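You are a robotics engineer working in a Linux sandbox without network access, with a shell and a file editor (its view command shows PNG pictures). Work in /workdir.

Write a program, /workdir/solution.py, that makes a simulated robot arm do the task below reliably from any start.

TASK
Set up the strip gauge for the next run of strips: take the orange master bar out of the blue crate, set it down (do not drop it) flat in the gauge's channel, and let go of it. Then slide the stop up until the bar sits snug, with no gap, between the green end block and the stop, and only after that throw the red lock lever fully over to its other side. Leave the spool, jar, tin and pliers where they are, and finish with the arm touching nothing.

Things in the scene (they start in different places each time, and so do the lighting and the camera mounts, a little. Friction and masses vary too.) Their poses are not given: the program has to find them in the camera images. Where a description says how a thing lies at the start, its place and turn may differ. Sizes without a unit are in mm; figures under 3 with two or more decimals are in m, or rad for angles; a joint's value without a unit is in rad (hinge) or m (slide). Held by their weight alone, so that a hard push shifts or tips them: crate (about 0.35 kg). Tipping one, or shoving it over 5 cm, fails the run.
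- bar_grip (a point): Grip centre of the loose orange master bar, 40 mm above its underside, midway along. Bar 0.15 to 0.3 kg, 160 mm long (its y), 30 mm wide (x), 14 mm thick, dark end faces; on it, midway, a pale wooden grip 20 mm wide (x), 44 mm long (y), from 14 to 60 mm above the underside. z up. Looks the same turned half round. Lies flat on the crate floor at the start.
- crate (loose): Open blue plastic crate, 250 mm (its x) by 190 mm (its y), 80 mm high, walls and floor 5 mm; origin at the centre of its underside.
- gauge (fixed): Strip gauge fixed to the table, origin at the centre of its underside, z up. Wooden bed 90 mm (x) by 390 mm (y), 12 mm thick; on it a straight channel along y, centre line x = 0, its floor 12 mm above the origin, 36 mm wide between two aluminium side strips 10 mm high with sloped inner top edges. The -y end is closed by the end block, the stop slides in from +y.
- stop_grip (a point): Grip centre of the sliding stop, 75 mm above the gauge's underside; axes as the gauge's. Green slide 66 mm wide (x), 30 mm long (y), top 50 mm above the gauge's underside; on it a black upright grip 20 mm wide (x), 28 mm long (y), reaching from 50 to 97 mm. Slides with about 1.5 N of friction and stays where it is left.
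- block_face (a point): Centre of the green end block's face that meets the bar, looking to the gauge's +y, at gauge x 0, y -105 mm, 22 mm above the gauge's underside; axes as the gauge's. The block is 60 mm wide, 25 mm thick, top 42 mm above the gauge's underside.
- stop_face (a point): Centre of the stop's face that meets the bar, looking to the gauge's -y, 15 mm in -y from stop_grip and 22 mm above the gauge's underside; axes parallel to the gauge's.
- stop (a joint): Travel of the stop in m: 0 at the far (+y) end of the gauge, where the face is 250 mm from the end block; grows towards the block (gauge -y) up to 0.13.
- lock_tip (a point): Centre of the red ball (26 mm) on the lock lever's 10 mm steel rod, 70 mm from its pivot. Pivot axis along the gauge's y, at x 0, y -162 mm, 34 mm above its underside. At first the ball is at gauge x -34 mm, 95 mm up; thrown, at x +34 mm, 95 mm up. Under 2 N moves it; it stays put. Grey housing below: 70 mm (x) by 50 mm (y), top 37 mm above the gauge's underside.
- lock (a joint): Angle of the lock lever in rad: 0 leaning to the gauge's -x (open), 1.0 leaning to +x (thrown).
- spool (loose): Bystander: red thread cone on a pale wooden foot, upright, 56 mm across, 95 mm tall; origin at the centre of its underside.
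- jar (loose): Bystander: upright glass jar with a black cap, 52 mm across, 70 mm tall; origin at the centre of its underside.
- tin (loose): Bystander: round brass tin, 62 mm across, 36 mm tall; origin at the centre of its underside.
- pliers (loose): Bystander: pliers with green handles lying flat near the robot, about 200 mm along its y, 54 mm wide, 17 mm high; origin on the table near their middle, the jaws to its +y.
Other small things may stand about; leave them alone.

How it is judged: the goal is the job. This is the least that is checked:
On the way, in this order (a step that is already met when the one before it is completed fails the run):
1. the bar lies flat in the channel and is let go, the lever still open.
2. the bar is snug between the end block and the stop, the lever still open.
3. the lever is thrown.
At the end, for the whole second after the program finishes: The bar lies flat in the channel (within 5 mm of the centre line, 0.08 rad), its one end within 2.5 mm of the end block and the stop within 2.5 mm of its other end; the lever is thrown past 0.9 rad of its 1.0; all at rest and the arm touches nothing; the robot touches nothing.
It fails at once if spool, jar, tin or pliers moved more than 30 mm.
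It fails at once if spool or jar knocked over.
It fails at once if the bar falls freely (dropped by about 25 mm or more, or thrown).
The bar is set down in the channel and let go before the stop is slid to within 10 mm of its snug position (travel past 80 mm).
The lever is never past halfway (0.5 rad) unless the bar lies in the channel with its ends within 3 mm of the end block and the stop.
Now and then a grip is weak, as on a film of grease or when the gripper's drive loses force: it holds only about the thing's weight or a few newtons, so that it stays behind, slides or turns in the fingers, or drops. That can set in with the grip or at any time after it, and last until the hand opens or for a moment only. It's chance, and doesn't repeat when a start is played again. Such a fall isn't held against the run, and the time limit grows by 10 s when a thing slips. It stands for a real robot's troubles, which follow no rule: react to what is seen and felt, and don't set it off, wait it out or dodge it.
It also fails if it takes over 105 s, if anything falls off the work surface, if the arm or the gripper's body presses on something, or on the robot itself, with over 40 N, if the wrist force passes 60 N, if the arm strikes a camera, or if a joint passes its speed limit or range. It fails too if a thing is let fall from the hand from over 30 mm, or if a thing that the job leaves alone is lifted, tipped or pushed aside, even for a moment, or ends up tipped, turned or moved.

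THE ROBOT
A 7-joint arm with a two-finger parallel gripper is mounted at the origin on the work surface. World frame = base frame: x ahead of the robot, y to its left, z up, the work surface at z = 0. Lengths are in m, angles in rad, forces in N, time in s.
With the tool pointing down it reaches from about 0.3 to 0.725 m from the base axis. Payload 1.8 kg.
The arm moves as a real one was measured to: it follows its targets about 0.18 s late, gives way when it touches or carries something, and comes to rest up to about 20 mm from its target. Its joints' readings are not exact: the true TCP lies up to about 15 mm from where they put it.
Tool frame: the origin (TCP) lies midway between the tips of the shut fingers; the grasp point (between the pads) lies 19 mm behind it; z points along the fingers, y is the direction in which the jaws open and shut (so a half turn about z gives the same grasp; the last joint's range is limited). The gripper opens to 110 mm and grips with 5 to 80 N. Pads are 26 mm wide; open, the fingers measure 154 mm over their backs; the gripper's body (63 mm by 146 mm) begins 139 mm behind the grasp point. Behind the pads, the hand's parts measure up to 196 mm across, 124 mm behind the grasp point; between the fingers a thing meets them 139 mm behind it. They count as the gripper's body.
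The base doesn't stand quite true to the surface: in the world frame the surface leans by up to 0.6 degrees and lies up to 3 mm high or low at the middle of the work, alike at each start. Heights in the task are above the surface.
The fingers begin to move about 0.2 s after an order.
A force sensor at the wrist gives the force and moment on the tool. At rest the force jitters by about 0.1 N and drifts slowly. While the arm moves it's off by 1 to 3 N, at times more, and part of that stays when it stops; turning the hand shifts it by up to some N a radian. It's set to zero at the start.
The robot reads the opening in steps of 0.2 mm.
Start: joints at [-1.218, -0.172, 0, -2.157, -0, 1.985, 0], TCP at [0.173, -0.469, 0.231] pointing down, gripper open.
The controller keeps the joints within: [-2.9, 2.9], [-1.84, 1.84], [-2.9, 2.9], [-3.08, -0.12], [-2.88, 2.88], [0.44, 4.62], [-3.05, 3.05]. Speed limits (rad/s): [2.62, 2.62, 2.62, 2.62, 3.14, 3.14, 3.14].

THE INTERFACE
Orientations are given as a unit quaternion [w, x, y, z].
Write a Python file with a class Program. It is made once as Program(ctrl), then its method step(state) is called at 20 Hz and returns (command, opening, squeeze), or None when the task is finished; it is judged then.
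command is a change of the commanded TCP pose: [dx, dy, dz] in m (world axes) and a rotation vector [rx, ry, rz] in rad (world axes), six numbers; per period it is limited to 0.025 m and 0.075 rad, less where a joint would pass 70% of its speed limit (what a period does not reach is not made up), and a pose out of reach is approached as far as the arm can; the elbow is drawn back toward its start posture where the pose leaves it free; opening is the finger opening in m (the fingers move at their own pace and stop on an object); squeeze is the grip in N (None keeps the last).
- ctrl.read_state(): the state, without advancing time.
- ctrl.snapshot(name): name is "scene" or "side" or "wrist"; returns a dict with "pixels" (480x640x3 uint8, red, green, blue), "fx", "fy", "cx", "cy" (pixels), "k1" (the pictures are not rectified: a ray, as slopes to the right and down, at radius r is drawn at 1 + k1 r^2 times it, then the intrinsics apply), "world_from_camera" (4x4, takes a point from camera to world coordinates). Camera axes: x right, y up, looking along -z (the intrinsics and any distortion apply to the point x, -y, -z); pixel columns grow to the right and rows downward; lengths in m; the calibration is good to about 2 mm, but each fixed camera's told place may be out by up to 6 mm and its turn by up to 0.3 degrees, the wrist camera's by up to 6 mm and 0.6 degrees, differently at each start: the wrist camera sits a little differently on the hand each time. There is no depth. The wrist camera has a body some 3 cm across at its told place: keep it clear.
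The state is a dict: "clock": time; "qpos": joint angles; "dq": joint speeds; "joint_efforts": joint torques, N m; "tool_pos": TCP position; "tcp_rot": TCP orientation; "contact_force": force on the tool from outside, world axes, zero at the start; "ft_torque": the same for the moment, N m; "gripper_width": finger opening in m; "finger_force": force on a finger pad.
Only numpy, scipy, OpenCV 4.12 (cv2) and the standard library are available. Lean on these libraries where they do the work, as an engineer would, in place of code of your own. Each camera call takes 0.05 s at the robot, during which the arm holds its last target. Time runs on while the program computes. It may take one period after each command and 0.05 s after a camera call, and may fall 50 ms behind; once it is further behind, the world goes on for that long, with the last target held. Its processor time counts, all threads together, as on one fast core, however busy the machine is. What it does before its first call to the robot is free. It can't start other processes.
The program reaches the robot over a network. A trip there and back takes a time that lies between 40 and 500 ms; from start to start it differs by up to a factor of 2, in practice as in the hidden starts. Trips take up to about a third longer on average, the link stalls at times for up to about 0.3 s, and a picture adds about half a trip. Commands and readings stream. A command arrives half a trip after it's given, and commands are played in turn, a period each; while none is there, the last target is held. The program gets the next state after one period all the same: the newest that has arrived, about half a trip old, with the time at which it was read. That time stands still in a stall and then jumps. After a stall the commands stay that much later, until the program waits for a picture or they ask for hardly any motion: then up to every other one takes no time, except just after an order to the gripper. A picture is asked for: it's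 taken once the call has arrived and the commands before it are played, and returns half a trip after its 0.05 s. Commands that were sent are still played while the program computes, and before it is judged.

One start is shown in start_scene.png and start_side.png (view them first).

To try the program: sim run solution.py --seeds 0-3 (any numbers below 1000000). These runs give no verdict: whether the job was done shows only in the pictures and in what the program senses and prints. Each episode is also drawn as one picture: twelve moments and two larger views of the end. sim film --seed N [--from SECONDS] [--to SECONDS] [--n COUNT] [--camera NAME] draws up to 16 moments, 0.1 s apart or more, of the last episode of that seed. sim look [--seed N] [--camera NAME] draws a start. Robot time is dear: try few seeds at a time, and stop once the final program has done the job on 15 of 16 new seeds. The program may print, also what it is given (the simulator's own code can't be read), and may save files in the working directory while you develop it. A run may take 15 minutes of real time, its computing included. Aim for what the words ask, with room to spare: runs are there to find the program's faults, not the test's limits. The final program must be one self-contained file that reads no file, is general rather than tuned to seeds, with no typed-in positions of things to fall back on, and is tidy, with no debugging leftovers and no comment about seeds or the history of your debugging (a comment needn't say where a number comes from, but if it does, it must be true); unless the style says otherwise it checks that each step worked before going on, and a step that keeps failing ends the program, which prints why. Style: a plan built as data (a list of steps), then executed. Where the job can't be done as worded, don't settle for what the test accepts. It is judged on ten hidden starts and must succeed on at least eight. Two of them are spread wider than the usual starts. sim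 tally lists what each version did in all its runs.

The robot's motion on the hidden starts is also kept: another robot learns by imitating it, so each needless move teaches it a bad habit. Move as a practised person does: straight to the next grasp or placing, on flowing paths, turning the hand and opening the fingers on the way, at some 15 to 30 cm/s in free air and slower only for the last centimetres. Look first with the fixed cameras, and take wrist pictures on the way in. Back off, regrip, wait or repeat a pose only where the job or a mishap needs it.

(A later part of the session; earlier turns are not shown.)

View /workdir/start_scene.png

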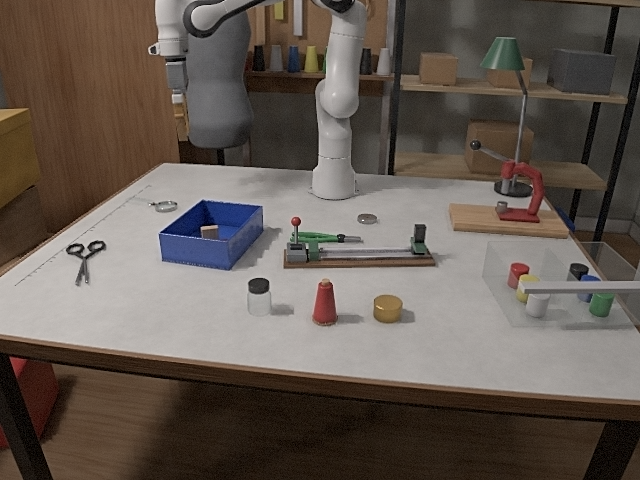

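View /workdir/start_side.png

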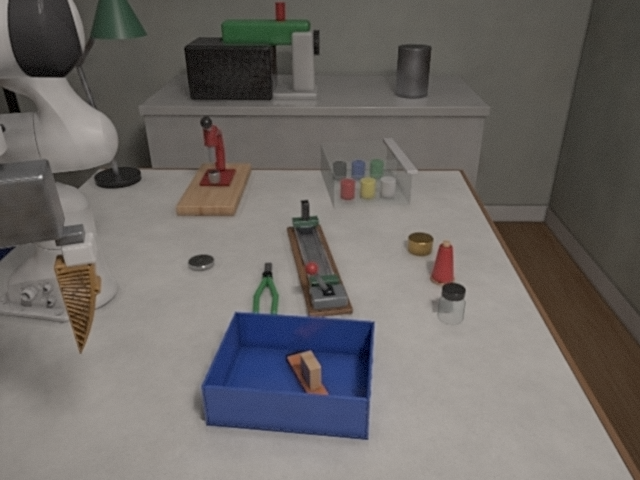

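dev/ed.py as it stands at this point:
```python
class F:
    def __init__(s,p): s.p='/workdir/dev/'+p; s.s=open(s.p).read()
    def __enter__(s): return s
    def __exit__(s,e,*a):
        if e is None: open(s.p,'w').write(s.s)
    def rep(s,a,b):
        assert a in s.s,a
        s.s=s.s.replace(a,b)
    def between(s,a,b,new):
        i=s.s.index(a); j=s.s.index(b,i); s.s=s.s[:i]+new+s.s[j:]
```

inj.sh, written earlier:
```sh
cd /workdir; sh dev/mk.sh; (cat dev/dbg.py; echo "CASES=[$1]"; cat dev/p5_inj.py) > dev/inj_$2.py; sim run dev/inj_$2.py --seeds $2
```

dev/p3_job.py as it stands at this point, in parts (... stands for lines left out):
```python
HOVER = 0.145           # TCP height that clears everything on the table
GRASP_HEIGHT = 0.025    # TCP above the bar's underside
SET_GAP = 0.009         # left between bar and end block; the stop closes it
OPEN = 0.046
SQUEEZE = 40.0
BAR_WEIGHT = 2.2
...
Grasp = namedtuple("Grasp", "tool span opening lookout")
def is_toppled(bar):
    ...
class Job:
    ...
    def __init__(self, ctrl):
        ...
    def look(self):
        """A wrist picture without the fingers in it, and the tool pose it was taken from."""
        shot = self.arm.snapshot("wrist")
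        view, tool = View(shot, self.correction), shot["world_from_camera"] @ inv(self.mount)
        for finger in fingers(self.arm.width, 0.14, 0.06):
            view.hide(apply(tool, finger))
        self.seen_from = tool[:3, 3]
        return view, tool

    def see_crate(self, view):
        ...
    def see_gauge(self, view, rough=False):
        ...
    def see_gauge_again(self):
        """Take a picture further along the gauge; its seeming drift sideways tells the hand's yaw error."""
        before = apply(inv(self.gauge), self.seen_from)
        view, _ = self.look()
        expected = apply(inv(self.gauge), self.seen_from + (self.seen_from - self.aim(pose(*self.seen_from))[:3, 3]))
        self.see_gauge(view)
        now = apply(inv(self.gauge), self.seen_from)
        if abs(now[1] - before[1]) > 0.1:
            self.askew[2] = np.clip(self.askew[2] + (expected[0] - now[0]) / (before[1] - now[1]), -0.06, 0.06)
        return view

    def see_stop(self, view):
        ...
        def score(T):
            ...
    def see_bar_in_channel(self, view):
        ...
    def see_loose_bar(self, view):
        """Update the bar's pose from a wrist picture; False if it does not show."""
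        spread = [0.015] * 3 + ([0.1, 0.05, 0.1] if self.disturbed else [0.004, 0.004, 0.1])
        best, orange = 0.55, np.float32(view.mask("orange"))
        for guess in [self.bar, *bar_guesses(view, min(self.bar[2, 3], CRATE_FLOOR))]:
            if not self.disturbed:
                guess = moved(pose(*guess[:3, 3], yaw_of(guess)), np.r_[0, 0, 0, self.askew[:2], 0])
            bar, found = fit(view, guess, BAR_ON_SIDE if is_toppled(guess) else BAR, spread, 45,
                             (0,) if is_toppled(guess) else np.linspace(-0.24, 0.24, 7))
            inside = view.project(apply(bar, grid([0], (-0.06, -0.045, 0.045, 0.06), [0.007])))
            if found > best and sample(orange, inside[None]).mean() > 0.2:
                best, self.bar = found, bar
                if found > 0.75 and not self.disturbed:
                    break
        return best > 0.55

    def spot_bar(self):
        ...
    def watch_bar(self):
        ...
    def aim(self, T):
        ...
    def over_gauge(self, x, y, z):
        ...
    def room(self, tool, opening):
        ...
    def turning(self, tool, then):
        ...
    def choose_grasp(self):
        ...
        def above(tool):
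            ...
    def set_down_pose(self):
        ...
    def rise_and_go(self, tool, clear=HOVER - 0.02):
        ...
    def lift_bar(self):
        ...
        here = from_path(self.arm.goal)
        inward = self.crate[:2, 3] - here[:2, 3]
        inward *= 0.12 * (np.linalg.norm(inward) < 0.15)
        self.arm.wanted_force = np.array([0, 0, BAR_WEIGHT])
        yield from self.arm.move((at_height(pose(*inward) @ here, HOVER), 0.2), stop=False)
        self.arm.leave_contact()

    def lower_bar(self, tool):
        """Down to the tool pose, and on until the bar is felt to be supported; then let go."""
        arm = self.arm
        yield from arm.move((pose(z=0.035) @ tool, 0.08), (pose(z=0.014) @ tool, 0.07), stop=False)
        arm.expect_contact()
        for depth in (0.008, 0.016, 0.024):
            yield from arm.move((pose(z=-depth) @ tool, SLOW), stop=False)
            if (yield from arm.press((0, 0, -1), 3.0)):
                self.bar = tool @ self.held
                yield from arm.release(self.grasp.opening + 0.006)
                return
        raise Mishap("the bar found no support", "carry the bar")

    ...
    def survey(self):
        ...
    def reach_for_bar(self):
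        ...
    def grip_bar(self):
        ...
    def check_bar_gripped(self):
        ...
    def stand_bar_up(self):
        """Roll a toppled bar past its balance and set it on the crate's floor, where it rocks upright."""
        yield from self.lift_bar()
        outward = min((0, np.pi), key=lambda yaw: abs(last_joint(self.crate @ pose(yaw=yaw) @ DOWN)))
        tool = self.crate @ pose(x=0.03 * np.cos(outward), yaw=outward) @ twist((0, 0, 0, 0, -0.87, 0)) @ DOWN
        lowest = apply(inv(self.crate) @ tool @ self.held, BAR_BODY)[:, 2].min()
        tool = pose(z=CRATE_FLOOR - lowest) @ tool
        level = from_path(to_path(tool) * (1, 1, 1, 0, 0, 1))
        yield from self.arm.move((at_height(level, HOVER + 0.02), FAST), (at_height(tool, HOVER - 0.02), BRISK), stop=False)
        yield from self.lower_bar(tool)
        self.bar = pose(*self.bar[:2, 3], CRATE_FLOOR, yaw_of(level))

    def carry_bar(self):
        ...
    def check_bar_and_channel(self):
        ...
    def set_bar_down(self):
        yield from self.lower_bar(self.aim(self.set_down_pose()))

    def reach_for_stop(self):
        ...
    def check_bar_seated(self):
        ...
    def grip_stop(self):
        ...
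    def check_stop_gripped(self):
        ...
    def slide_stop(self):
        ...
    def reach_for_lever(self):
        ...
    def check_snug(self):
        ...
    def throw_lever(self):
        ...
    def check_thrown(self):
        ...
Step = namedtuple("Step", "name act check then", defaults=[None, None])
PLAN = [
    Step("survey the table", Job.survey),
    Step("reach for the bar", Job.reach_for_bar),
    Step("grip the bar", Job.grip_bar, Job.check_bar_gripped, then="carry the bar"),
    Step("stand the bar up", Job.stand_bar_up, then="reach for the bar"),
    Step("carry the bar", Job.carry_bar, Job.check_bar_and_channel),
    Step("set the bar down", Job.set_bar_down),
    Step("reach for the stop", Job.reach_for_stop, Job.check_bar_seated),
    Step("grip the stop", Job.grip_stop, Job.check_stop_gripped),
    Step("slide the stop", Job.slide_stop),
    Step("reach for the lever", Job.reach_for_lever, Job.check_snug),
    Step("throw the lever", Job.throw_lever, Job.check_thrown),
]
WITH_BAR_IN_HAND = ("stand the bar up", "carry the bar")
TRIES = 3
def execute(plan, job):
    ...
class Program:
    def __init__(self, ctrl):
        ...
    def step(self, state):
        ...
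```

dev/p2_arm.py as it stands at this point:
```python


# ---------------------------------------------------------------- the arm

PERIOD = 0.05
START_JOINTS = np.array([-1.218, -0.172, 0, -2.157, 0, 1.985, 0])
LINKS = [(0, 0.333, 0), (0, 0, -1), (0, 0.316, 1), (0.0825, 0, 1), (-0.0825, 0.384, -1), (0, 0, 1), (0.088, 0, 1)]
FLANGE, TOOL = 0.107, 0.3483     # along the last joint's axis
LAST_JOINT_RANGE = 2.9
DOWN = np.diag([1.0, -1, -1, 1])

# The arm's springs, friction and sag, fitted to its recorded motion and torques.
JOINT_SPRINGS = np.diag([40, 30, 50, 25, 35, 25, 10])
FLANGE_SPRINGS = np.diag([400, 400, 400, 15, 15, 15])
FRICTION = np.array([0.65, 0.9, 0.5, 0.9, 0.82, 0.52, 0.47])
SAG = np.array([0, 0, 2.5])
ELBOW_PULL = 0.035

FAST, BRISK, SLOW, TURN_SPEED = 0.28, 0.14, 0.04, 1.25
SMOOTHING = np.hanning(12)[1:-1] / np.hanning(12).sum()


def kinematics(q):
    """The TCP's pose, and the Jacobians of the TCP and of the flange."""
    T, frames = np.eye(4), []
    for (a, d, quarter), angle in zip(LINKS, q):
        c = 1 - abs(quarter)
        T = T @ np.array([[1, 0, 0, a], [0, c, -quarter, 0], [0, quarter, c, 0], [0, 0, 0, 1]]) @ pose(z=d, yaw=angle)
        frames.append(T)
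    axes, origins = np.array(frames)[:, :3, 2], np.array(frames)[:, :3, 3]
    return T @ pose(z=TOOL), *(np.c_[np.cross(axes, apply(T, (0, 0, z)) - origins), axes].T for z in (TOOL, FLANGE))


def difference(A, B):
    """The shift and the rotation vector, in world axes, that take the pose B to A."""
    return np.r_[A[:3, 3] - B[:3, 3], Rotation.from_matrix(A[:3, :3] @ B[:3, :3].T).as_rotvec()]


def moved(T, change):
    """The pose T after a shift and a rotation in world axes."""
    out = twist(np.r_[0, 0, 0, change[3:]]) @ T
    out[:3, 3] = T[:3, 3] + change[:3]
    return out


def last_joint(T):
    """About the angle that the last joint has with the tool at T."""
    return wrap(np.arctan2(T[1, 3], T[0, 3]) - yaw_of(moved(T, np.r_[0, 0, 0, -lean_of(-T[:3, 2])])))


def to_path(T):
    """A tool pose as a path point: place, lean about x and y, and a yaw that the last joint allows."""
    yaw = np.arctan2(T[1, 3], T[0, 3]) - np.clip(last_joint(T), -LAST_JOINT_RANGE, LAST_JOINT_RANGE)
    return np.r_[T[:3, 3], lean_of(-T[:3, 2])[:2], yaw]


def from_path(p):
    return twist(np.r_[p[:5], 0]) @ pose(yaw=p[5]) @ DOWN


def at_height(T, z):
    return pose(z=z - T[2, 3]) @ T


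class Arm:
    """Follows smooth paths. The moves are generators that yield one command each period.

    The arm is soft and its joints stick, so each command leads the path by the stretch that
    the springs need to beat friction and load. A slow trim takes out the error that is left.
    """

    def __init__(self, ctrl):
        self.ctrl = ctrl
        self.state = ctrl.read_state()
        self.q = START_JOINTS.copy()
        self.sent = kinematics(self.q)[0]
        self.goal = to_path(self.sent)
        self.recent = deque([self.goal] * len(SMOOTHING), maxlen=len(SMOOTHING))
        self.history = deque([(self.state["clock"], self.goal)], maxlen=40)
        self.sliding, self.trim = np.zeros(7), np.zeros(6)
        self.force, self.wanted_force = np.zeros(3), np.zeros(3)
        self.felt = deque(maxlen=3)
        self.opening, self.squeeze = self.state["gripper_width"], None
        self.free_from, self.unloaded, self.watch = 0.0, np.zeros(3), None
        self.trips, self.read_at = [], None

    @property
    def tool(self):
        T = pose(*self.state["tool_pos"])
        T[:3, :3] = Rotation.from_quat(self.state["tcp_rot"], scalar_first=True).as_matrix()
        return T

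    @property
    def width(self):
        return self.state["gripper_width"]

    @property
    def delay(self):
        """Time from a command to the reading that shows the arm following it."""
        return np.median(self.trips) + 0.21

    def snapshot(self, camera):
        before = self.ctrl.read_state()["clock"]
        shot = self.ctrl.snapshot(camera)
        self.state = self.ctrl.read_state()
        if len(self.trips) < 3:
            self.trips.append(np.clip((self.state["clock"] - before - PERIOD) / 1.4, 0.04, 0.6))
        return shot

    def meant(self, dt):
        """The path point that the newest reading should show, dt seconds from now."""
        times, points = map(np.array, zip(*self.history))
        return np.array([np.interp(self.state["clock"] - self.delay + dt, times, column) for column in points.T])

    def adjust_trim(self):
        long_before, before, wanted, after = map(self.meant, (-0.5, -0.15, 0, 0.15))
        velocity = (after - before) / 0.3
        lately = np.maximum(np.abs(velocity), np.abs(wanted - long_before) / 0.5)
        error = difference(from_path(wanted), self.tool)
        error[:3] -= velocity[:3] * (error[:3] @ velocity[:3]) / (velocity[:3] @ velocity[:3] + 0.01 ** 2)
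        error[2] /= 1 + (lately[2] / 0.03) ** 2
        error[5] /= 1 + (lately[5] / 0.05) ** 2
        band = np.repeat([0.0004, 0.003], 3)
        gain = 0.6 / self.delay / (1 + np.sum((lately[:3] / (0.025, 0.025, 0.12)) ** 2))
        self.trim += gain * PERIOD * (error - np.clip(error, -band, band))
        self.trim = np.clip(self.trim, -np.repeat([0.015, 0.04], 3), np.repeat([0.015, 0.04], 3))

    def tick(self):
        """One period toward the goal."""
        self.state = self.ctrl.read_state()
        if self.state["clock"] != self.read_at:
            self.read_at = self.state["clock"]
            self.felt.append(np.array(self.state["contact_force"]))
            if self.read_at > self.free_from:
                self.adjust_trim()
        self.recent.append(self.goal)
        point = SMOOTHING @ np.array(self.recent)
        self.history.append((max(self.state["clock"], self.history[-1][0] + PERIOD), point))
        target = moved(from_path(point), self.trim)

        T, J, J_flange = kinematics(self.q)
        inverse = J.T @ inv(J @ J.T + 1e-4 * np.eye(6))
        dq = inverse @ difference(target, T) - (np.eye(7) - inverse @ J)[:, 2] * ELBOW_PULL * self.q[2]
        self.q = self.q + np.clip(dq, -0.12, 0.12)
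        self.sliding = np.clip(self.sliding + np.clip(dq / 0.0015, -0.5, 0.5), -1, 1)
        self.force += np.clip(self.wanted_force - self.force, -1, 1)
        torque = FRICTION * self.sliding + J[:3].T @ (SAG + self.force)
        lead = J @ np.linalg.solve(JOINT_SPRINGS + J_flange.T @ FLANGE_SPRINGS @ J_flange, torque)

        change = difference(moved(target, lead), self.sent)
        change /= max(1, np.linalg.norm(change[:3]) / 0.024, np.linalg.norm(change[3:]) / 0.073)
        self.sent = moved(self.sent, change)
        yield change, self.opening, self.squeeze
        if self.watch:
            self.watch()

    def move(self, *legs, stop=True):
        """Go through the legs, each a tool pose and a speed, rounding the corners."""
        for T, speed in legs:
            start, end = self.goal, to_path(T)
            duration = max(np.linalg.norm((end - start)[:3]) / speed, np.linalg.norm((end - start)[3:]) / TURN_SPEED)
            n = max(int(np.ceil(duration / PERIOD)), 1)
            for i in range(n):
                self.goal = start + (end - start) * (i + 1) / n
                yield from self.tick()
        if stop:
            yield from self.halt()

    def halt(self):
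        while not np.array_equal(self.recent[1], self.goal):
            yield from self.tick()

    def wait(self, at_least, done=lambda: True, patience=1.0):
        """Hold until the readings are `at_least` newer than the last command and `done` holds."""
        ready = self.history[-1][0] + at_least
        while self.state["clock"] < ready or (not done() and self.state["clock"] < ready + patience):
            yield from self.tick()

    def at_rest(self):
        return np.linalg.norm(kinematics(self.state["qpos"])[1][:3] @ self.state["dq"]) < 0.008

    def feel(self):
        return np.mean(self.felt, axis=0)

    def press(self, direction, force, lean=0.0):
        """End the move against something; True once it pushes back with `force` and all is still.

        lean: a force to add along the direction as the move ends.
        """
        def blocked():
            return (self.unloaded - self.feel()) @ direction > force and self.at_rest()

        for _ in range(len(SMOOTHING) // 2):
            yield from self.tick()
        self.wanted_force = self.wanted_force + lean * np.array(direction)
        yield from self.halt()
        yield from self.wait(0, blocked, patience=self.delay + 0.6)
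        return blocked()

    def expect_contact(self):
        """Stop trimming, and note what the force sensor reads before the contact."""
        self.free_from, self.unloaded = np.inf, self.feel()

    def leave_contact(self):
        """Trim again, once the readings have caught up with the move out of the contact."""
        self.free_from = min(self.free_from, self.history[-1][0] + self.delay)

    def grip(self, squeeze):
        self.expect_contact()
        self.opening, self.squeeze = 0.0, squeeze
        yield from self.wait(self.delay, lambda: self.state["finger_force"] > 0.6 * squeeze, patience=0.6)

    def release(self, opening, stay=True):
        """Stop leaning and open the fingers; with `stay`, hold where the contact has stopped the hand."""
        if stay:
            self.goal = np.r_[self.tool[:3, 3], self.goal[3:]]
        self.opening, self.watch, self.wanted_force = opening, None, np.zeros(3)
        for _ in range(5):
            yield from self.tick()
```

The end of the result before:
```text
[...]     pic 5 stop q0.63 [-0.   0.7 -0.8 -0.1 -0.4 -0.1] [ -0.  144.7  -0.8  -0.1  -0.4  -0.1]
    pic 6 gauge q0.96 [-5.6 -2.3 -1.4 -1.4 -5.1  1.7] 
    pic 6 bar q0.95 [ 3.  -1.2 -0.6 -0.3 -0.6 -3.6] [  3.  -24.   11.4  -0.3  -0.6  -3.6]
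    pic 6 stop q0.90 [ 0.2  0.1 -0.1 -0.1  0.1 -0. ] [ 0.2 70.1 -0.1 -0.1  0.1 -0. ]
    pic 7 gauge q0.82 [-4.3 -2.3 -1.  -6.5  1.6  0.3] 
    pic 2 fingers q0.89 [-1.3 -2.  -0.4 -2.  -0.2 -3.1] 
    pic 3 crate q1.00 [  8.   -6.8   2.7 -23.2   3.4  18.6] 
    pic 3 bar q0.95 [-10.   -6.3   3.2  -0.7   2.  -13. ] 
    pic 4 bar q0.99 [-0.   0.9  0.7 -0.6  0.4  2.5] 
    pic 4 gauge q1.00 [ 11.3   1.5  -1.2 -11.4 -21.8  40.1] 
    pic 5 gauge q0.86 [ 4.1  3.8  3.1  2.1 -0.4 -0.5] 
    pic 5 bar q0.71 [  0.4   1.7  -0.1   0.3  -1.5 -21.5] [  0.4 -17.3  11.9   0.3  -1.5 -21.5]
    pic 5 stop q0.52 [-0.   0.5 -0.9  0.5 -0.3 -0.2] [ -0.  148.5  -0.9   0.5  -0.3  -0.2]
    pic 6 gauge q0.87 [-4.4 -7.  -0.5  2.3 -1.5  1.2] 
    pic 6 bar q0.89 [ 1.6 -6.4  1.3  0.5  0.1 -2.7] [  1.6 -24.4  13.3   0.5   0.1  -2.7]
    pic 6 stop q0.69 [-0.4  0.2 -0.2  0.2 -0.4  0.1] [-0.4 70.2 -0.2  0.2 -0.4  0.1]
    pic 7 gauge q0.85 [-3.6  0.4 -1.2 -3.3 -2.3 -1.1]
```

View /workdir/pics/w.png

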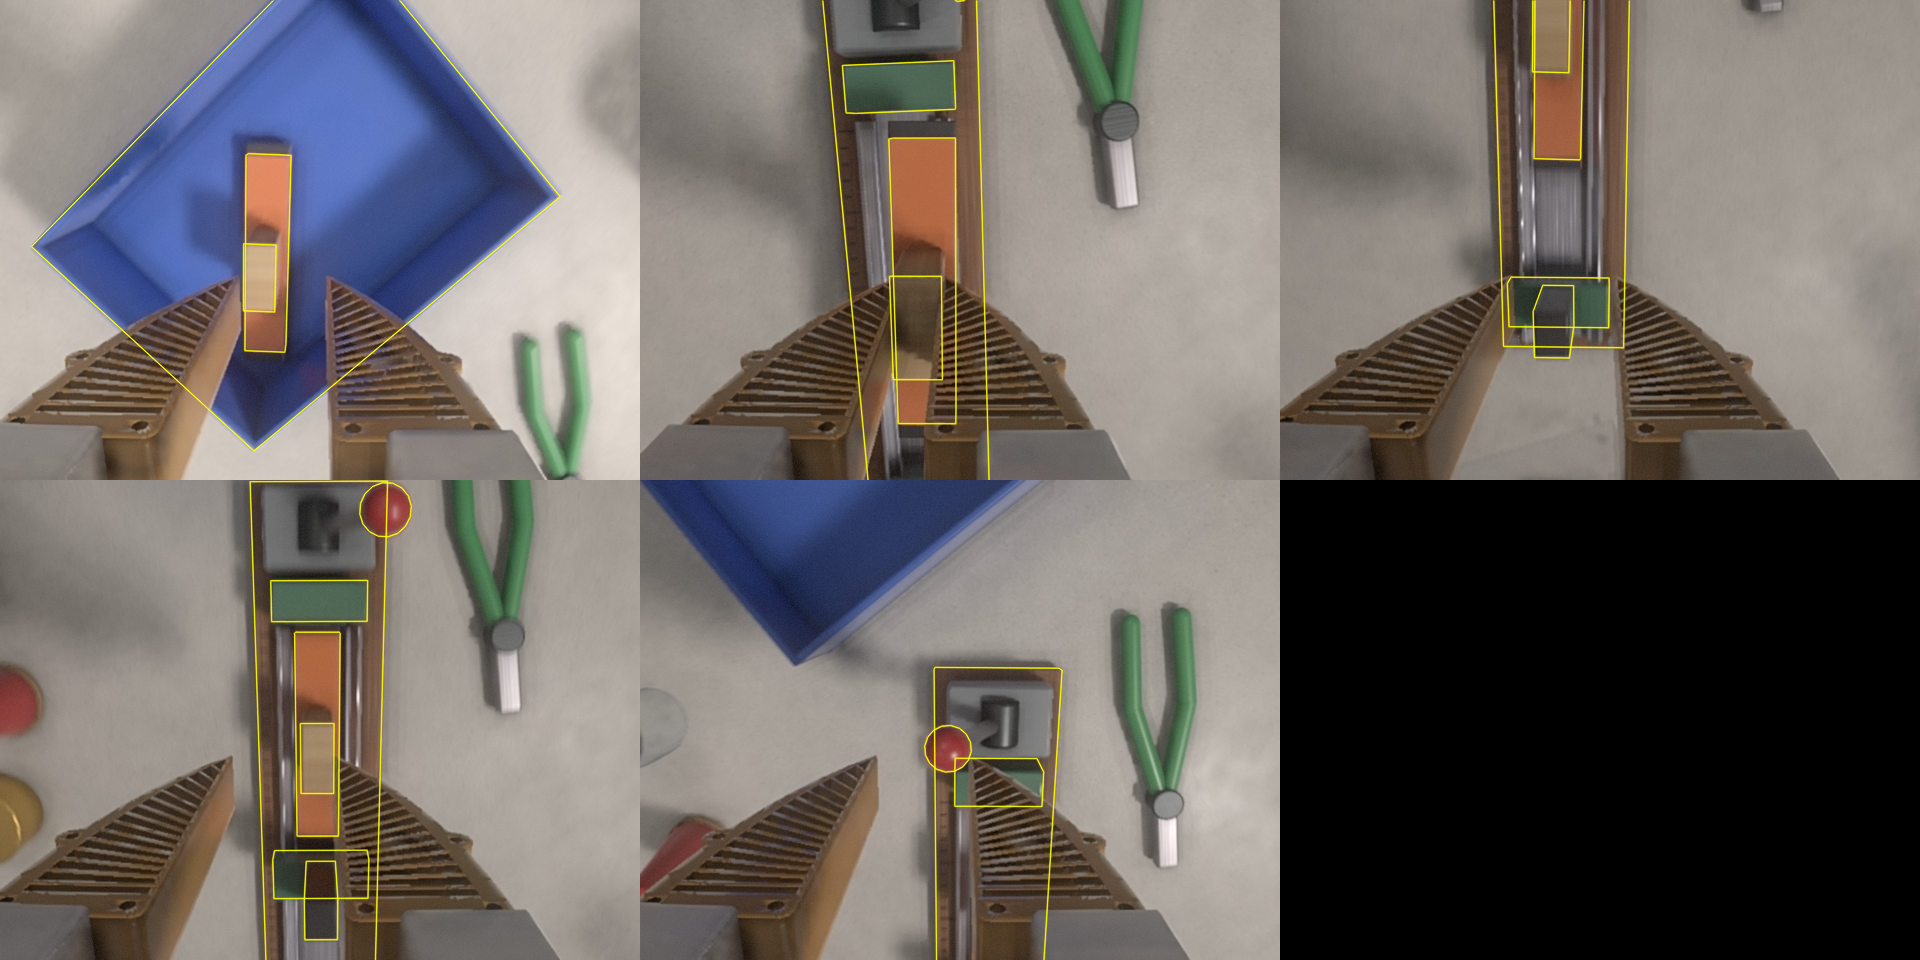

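```bash
cd /workdir/dev; python3 - <<'E'
from ed import F
with F('p3_job.py') as f:
    f.between("        before = apply(inv(self.gauge), self.seen_from)","        return view\n",'''        before = self.seen_from
        view, _ = self.look()
        step = self.seen_from - before
        expected = self.gauge = pose(*-np.cross(self.askew, step)) @ self.gauge
        self.see_gauge(view)
        along = step @ self.gauge[:3, 1]
        if abs(along) > 0.1:
            drift = (apply(inv(expected), self.seen_from) - apply(inv(self.gauge), self.seen_from))[0]
            self.askew[2] = np.clip(self.askew[2] + drift / along, -0.06, 0.06)
''')
    f.rep("spread = [0.015] * 3 + ([0.1, 0.05, 0.1] if self.disturbed else [0.004, 0.004, 0.1])","spread = [0.015, 0.015, 0.015, 0.1, 0.05, 0.1] if self.disturbed else [0.015, 0.015, 0.002, 0.004, 0.004, 0.1]")
    f.rep("                guess = moved(pose(*guess[:3, 3], yaw_of(guess)), np.r_[0, 0, 0, self.askew[:2], 0])\n","                in_crate = inv(self.crate) @ guess\n                guess = self.crate @ pose(*in_crate[:2, 3], CRATE_FLOOR, yaw_of(guess) - yaw_of(self.crate))\n")
    f.rep("            if not self.disturbed:\n                in_crate","            if not self.disturbed:\n                if is_toppled(guess):\n                    continue\n                in_crate")
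E
sh inj.sh '("carry the bar",22,6)' 12;  sh inj.sh '("carry the bar",30,6)' 15
```

```text
seed 12: ran (33.62 s, 1.09 s of it while the program computed)
  peaks (forces smoothed over 0.04 s; joint_speed as a share of its limit): {'wrist_N': 7.6, 'joint_speed': 0.27}
  printed:
    inject ('carry the bar', 22, 6)
    'carry the bar': the bar slipped from the fingers; next: 'reach for the bar'.
    Done: the bar lies snug in the channel and the lever is thrown.
    /workdir/data/r167755.pkl
seed 12 drawn, picture: /workdir/pics/film_32_12.png
1 run
seed 15: ran (52.38 s, 1.43 s of it while the program computed)
  peaks (forces smoothed over 0.04 s; joint_speed as a share of its limit): {'wrist_N': 4.34, 'joint_speed': 0.71}
  printed:
    inject ('carry the bar', 30, 6)
    'carry the bar': the bar slipped from the fingers; next: 'reach for the bar'.
    'grip the bar': the bar lies on its side; next: 'stand the bar up'.
    'stand the bar up': the bar found no support; next: 'carry the bar'.
    'grip the stop': the fingers did not close on the stop's grip; next: 'reach for the stop'.
    'grip the stop': the fingers did not close on the stop's grip; next: 'reach for the stop'.
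    Giving up: 'grip the stop' failed 3 times: the fingers did not close on the stop's grip.
    /workdir/data/r919399.pkl
seed 15 drawn, picture: /workdir/pics/film_33_15.png
1 run
```

```bash
cd /workdir; python3 dev/an.py 167755 | head -8;  python3 dev/an.py 919399; sim film --seed 15 --from 12 --to 34 --n 16 --camera side
```

View /workdir/pics/w.png

View /workdir/pics/p.png

```text
167755 delay 0.5016428571428572
    0.0 survey the table     err [-0.8  1.6 -1.7  3.4  1.3 -0.1] lock 0.00 
    1.2 reach for the bar    err [-0.8  1.6 -1.7  3.4  1.3 -0.1] lock 0.00 
    4.3 grip the bar         err [ 1.8  4.4 -2.8  2.7 -2.7  2.6] lock 0.00 
    6.4 carry the bar        err [-0.3  0.4 -1.4  0.   0.5 -2. ] lock 0.00 [    0.      0.     25.     -0.     -0.  -1570.8]
    8.6 reach for the bar    err [ 8.8  3.6  6.2  0.9 -3.2  5.5] lock 0.00 
   11.8 grip the bar         err [-0.4 -0.8 -1.4 -3.  -0.5 -2.9] lock 0.00 
   14.3 carry the bar        err [-0.8  1.1 -1.3 -4.4  1.2  1.3] lock 0.00 [    0.      0.     25.      0.      0.  -1570.8]
919399 delay 0.5373571428571429
    0.0 survey the table     err [-0.7  1.5 -1.6  3.3  1.2  0.2] lock 0.00 
    1.4 reach for the bar    err [-0.7  1.5 -1.6  3.3  1.2  0.2] lock 0.00 
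    3.9 grip the bar         err [ 0.3  3.6 -0.5 -2.8  0.3  5.5] lock 0.00 
    6.0 carry the bar        err [-0.3  0.4 -0.8  0.8 -0.7  0.6] lock 0.00 [   0.    -0.    25.    -0.    -0.  1570.8]
    8.6 reach for the bar    err [ -3.1   0.2   5.9  -4.6 -15.1  -0.8] lock 0.00 
   15.4 grip the bar         err [-1.4  0.7 -0.7  3.5  4.8 -7.5] lock 0.00 
   18.5 stand the bar up     err [-1.5  0.1  1.4  2.6 -1.1  5.3] lock 0.00 
   28.7 carry the bar        err [ -0.6  -4.4  25.7  -6.3 107.6  15.1] lock 0.00 [  -37.8     0.     12.5     5.3 -1125.3    -8.4]
   31.9 set the bar down     err [ -2.   -6.9  21.  -41.3 103.8   5.5] lock 0.00 [  -41.3     2.9    19.1   -42.3 -1098.3   -26.5]
   37.5 reach for the stop   err [ 0.1  6.7 26.7 18.5 75.1 25.2] lock 0.00 
   40.3 grip the stop        err [  30.8  -89.7    4.8 -180.  -275.6  538.9] lock 0.00 
   42.8 reach for the stop   err [  20.7  -84.     4.7 -155.9 -184.4  522. ] lock 0.00 
   44.2 grip the stop        err [  32.8  -91.1   10.3 -170.8 -218.5  485.2] lock 0.00 
   46.8 reach for the stop   err [  26.2  -80.     6.5 -147.5 -207.   515.9] lock 0.00 
   48.1 grip the stop        err [  30.3  -93.1   11.  -174.2 -212.1  485.2] lock 0.00 
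   50.7 end                  err [  24.4  -81.3    5.4 -146.5 -199.1  512.5] lock 0.00 
    pic 2 fingers q0.85 [-5.6  0.6  4.  -1.1  4.1  1.6] 
    pic 3 crate q1.00 [  8.7  -8.    2.2 -21.  -17.   27.2] 
    pic 3 bar q0.97 [ -7.    4.    0.4  -1.6  -1.5 -16.3] 
    pic 4 crate q1.00 [ 5.8 -3.9  2.  -7.8  0.8  0.5] 
    pic 4 bar q0.23 [  33.1   -7.2    4.7   17.   -20.3 -154.2] 
    pic 4 bar q0.41 [ 8.6  6.4  1.3 14.7 -0.6 -6. ] 
    pic 4 bar q0.98 [ -0.8   6.7  -0.   -2.1 -59.  -31.3] 
    pic 4 bar q0.53 [ 7.9 -5.4  0.1 13.7 59.5  6.2] 
    pic 4 bar q0.28 [  7.8 -13.   14.6 -10.  109.4 -11. ] 
    pic 4 bar q0.35 [  8.4 -13.7   0.8  10.  -63.   22.3] 
    pic 4 bar q0.36 [  7.9  13.9  -0.6   4.4  59.3 -23.7] 
    pic 4 bar q0.49 [ 23.5   5.7   5.1  37.8 -25.9 251.4] 
    pic 4 bar q0.16 [  14.9    8.1   29.1 -253.4   80.4   -2.5] 
    pic 4 bar q0.10 [  2.7 -10.7  27.8   9.3  -2.7 -20.5] 
    pic 4 bar q0.40 [ -2.8 -21.1   8.8  22.2  54.1 249.2] 
    pic 4 bar q0.17 [ 1.7 29.9 32.  36.2  2.7 37.5] 
    pic 4 bar q0.11 [-6.2 27.8 -0.5  5.4 -4.6 15.2] 
    pic 5 crate q1.00 [ 5.9  3.7  0.8  5.1 -9.2  5.7] 
    pic 5 bar q0.98 [ -0.9  -1.4  -4.3  -0.1 -36.6  40.9] 
    pic 5 bar q0.42 [-11.7   0.6  11.3  29.1 -23.2 -11.9] 
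    pic 5 bar q0.98 [  2.7   8.1   3.    3.4 -84.2  13.2] 
    pic 5 bar q0.51 [  9.7   0.4   9.6  -2.  -18.5  18.4] 
    pic 5 bar q0.27 [  3.    4.8  -6.2 -14.4  30.6   3.6] 
    pic 5 bar q0.36 [ -0.4  -2.6   2.9  -3.4 -20.   -3.1] 
    pic 5 bar q0.39 [-1.9  0.1  6.4  2.2 -1.2  0.6] 
    pic 5 bar q0.50 [ -4.7   6.4  -3.1 -18.9  -3.8  22.6] 
    pic 5 bar q0.41 [ -0.9   6.5   2.8 -11.3  -6.7 -12.3] 
    pic 5 bar q0.41 [-0.8 -6.6 -2.4 -5.7  5.7 14.2] 
    pic 5 bar q0.12 [ -4.7 -10.7 -10.7 -37.3  -0.2 -71.2] 
    pic 5 bar q0.13 [  3.3 -22.9  -4.8 -61.6 -13.8  19.3] 
    pic 5 bar q0.10 [-2.3  8.9 -2.3 -9.   8.3 -5.5] 
    pic 5 bar q0.59 [-31.7  -2.4   1.3   9.4 132.9 354.6] 
    pic 5 bar q0.11 [-0.   3.2  1.2 49.7 -8.9 -3.8] 
    pic 5 bar q0.22 [-0.4 -3.7  7.2  4.3 -2.2 -3.2] 
    pic 5 bar q0.43 [-13.5  -7.2  12.9  42.1 -20.2  31.3] 
    pic 5 bar q0.98 [  2.6   0.5   0.4 -43.2 -83.7  18.3] 
    pic 5 bar q0.42 [  3.7   6.1  10.2 -43.8 -17.4  -1.6] 
    pic 6 bar q0.45 [ 1.6 -2.6 -3.6  0.1 -1.8 -4. ] 
    pic 6 bar q0.65 [  4.4  -2.9  -6.  -47.6 -26.5  -9.6] 
    pic 6 gauge q0.58 [ 6.8  0.4 -1.9  0.3  4.   4.8] 
    pic 7 gauge q0.71 [ -4.6 -11.1   3.3  -4.5  -3.6  -1.6] 
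    pic 7 bar q0.78 [ 1.2 -7.   1.2 -0.4  1.7  0.5] [  1.2 -11.9  13.2  -0.4   1.7   0.5]
    pic 7 stop q0.74 [ 0.1  0.2 -1.4 -0.1 -0.4 -0. ] [  0.1 136.2  -1.4  -0.1  -0.4  -0. ]
    pic 8 gauge q0.78 [ 3.5 -1.5  2.4 -0.4  0.   3.4] 
    pic 8 bar q0.89 [ 0.3 -1.4  1.1 -0.6 -1.1  1.6] [  0.3 -11.9  13.1  -0.6  -1.1   1.6]
    pic 8 stop q0.69 [-0.2  2.1 -1.6 -0.  -0.6 -0. ] [ -0.2 136.1  -1.6  -0.   -0.6  -0. ]
    pic 9 gauge q0.79 [-0.2  0.4  0.1 -1.8 -3.  -0.4] 
    pic 9 bar q0.91 [ 0.6  0.1  1.2 -0.4 -0.1 -0.7] [  0.6 -12.2  13.2  -0.4  -0.1  -0.7]
    pic 9 stop q0.72 [ 0.1  1.7 -1.4  0.  -0.2 -0.2] [  0.1 135.7  -1.4   0.   -0.2  -0.2]
picture: /workdir/pics/part_0_15.png
```

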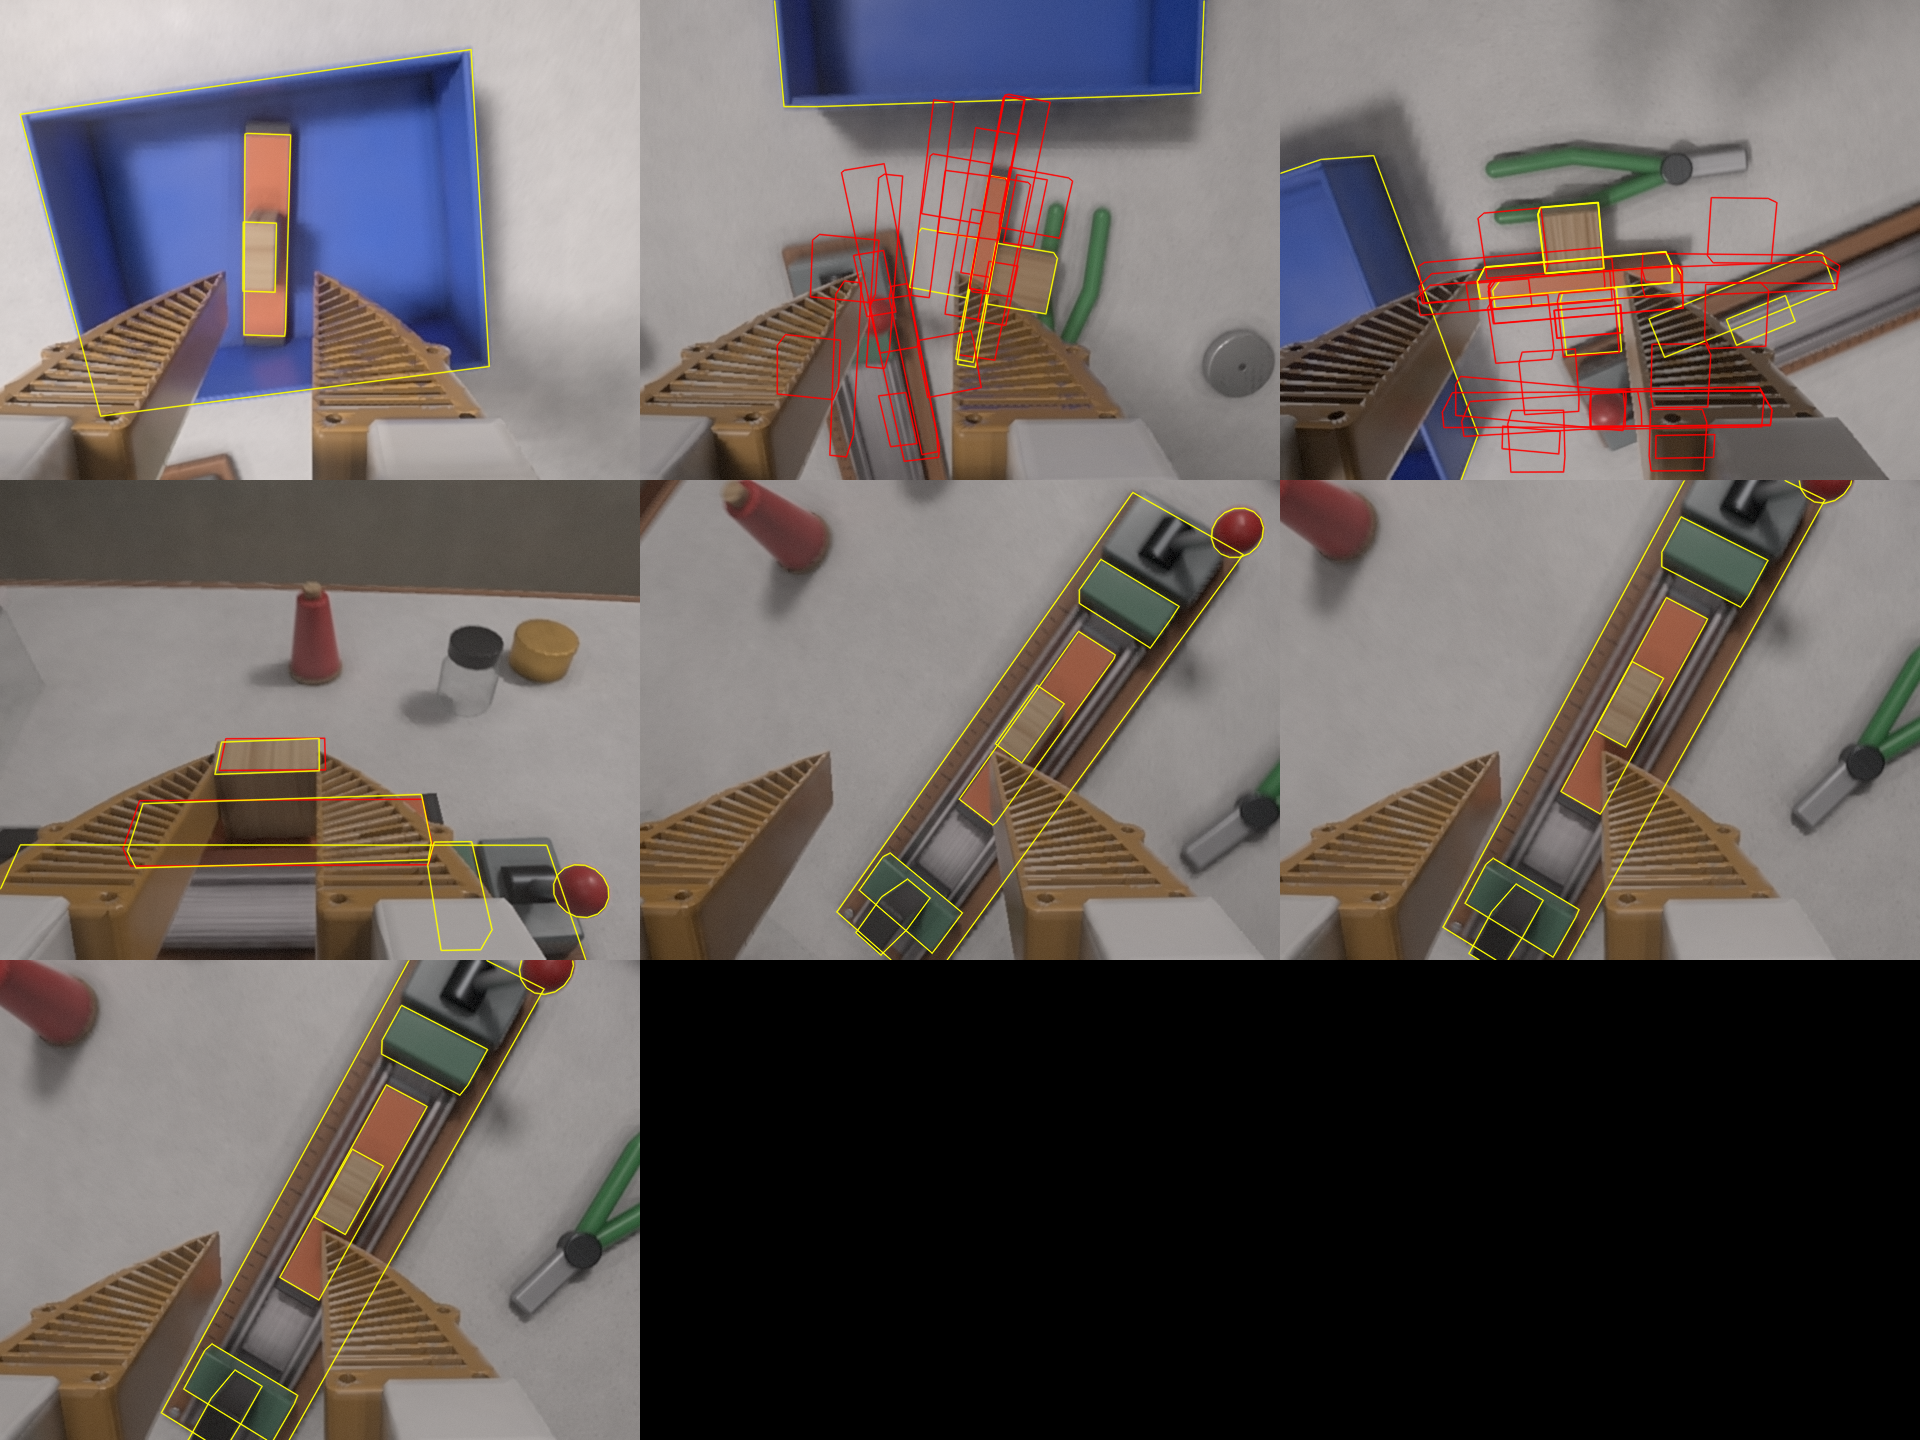

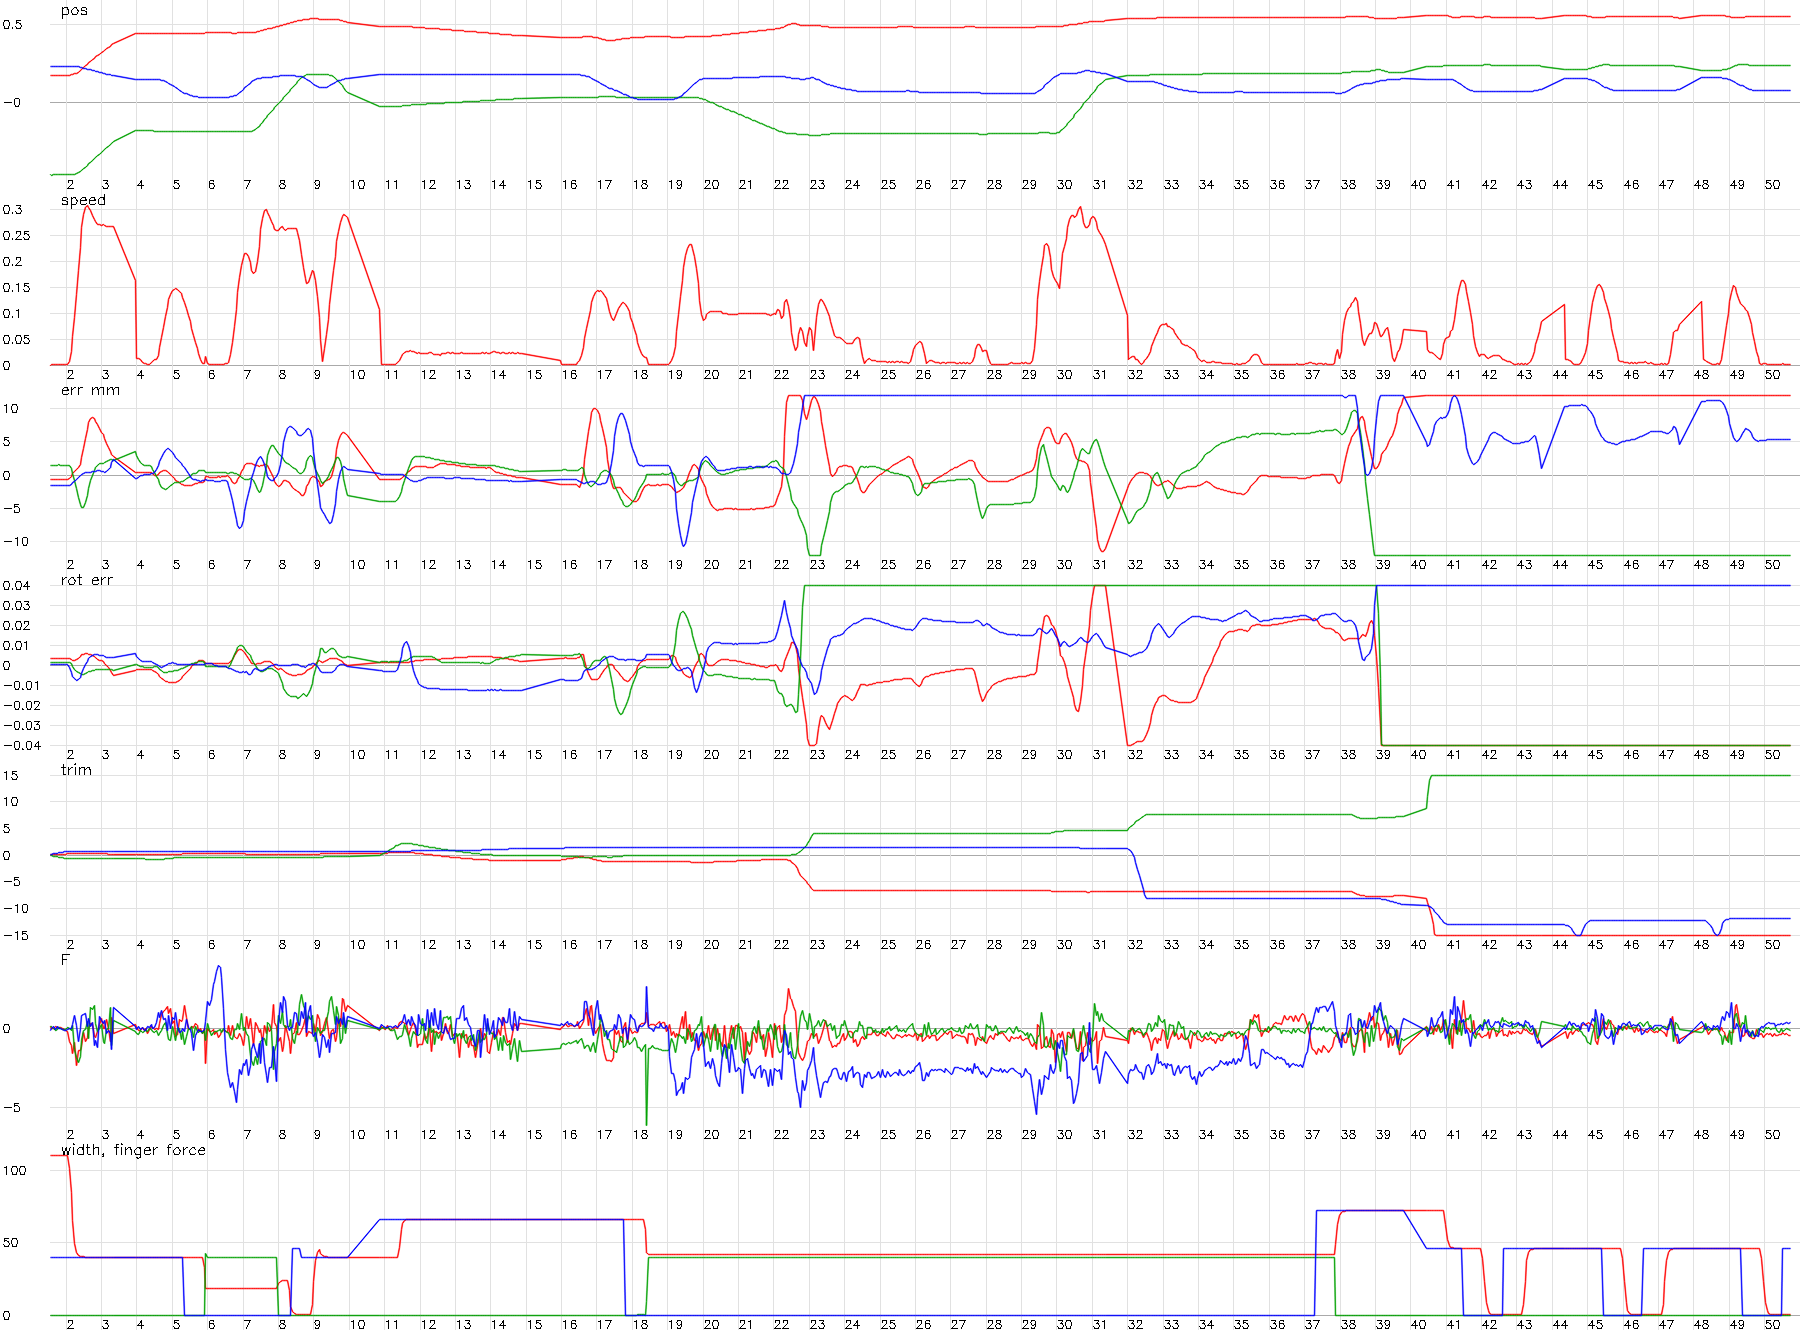

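```bash
cd /workdir/dev; python3 - <<'E'
from ed import F
with F('p2_arm.py') as f:
    f.rep("FAST, BRISK, SLOW, TURN_SPEED = 0.28, 0.14, 0.04, 1.25\n","FAST, BRISK, SLOW = 0.28, 0.14, 0.04\nTURN_SPEED, LEAN_SPEED = 1.25, 0.5\n")
    f.rep("LAST_JOINT_RANGE = 2.9\n","LAST_JOINT_RANGE = 2.9\nJOINT_STEP = 0.62 * PERIOD * np.repeat([2.62, 3.14], [4, 3])    # the controller cuts off what passes 70%\n")
    f.rep("np.linalg.norm(change[3:]) / 0.073)","np.linalg.norm(change[3:]) / 0.073,\n                      *np.abs(inverse @ change) / JOINT_STEP)")
    f.rep("self.q = self.q + np.clip(dq, -0.12, 0.12)","self.q = self.q + dq / max(1, *np.abs(dq) / JOINT_STEP)")
    f.rep("            duration = max(np.linalg.norm((end - start)[:3]) / speed, np.linalg.norm((end - start)[3:]) / TURN_SPEED)\n","            shift, lean, turn = map(np.linalg.norm, np.split(end - start, [3, 5]))\n            duration = max(shift / speed, lean / LEAN_SPEED, turn / TURN_SPEED)\n")
    f.rep("    def meant(",'''    def catch_up(self):
        """In free air at the end of a move: owe the controller whatever it dropped at its limits."""
        error = difference(self.tool, from_path(self.goal))
        if np.linalg.norm(error[:3]) > 0.02 or np.linalg.norm(error[3:]) > 0.08:
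            for _ in range(2):
                yield from self.wait(self.delay, self.at_rest)
                self.sent = moved(self.sent, difference(self.tool, from_path(self.goal)))

    def meant(''')
    f.between("    def catch_up(","    def meant(",'''    def resync(self):
        """At rest in free air: if the controller dropped motion at its limits, command it again."""
        error = difference(self.tool, from_path(self.goal))
        if self.at_rest(0.04) and (np.linalg.norm(error[:3]) > 0.018 or np.linalg.norm(error[3:]) > 0.07):
            self.sent = moved(self.sent, error)
            self.free_from = self.state["clock"] + self.delay + 0.3

''')
    f.rep("def at_rest(self):","def at_rest(self, speed=0.008):"); f.rep('["dq"]) < 0.008','["dq"]) < speed')
with F('p3_job.py') as f:
    f.rep('''        shot = self.arm.snapshot("wrist")
''','''        shot = self.arm.snapshot("wrist")
        self.arm.resync()
''')
    f.rep("if found > 0.75 and not self.disturbed:","if found > (0.9 if self.disturbed else 0.75):")
    f.rep("def lower_bar(self, tool):","def lower_bar(self, tool, retry):")
    f.rep('no support", "carry the bar")','no support", retry)')
    f.rep("self.lower_bar(tool)",'self.lower_bar(tool, "stand the bar up")')
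    f.rep("self.lower_bar(self.aim(self.set_down_pose()))",'self.lower_bar(self.aim(self.set_down_pose()), "carry the bar")')
    f.rep("        yield from self.arm.move((at_height(level, HOVER + 0.02), FAST), (at_height(tool, HOVER - 0.02), BRISK), stop=False)\n        yield from self.lower_bar(tool, \"stand the bar up\")\n        self.bar = pose(*self.bar[:2, 3], CRATE_FLOOR, yaw_of(level))\n",
'''        yield from self.arm.move((at_height(level, HOVER + 0.02), FAST), (at_height(tool, HOVER - 0.02), BRISK), stop=False)
        yield from self.lower_bar(tool, "stand the bar up")
        self.bar = pose(*self.bar[:2, 3], CRATE_FLOOR, yaw_of(level))
''')
E
sh inj.sh '("carry the bar",30,6)' 15 | grep -v drawn;  sh inj.sh '("carry the bar",20,6)' 21 | grep -v drawn; sh inj.sh '("carry the bar",37,6)' 22 | grep -v drawn
```

```text
seed 15: ran (50.63 s, 1.57 s of it while the program computed)
  peaks (forces smoothed over 0.04 s; joint_speed as a share of its limit): {'wrist_N': 12.34, 'joint_speed': 0.73}
  printed:
    inject ('carry the bar', 30, 6)
    'carry the bar': the bar slipped from the fingers; next: 'reach for the bar'.
    'grip the bar': the bar lies on its side; next: 'stand the bar up'.
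    'reach for the bar': the bar is not to be seen in a pose that can be gripped; next: 'reach for the bar'.
    'reach for the bar': the bar is not to be seen in a pose that can be gripped; next: 'reach for the bar'.
    Giving up: 'reach for the bar' failed 3 times: the bar is not to be seen in a pose that can be gripped.
    /workdir/data/r528784.pkl
1 run
seed 21: ran (45.67 s, 2.7 s of it while the program computed)
  peaks (forces smoothed over 0.04 s; joint_speed as a share of its limit): {'wrist_N': 2.92, 'joint_speed': 0.5}
  printed:
    inject ('carry the bar', 20, 6)
    'carry the bar': the bar slipped from the fingers; next: 'reach for the bar'.
    'reach for the bar': the bar could not be placed in a wrist picture; next: 'reach for the bar'.
    'reach for the bar': the bar could not be placed in a wrist picture; next: 'reach for the bar'.
    Giving up: 'reach for the bar' failed 3 times: the bar could not be placed in a wrist picture.
    /workdir/data/r420261.pkl
1 run
seed 22: ran (71.09 s, 2.97 s of it while the program computed)
  peaks (forces smoothed over 0.04 s; joint_speed as a share of its limit): {'wrist_N': 9.39, 'joint_speed': 0.7}
  printed:
    inject ('carry the bar', 37, 6)
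    'carry the bar': the bar slipped from the fingers; next: 'reach for the bar'.
    'grip the bar': the bar lies on its side; next: 'stand the bar up'.
    'stand the bar up': the bar found no support; next: 'stand the bar up'.
    'reach for the bar': the bar could not be placed in a wrist picture; next: 'reach for the bar'.
    'reach for the bar': the bar is not to be seen in a pose that can be gripped; next: 'reach for the bar'.
    Giving up: 'reach for the bar' failed 3 times: the bar could not be placed in a wrist picture.
    /workdir/data/r506776.pkl
1 run
```

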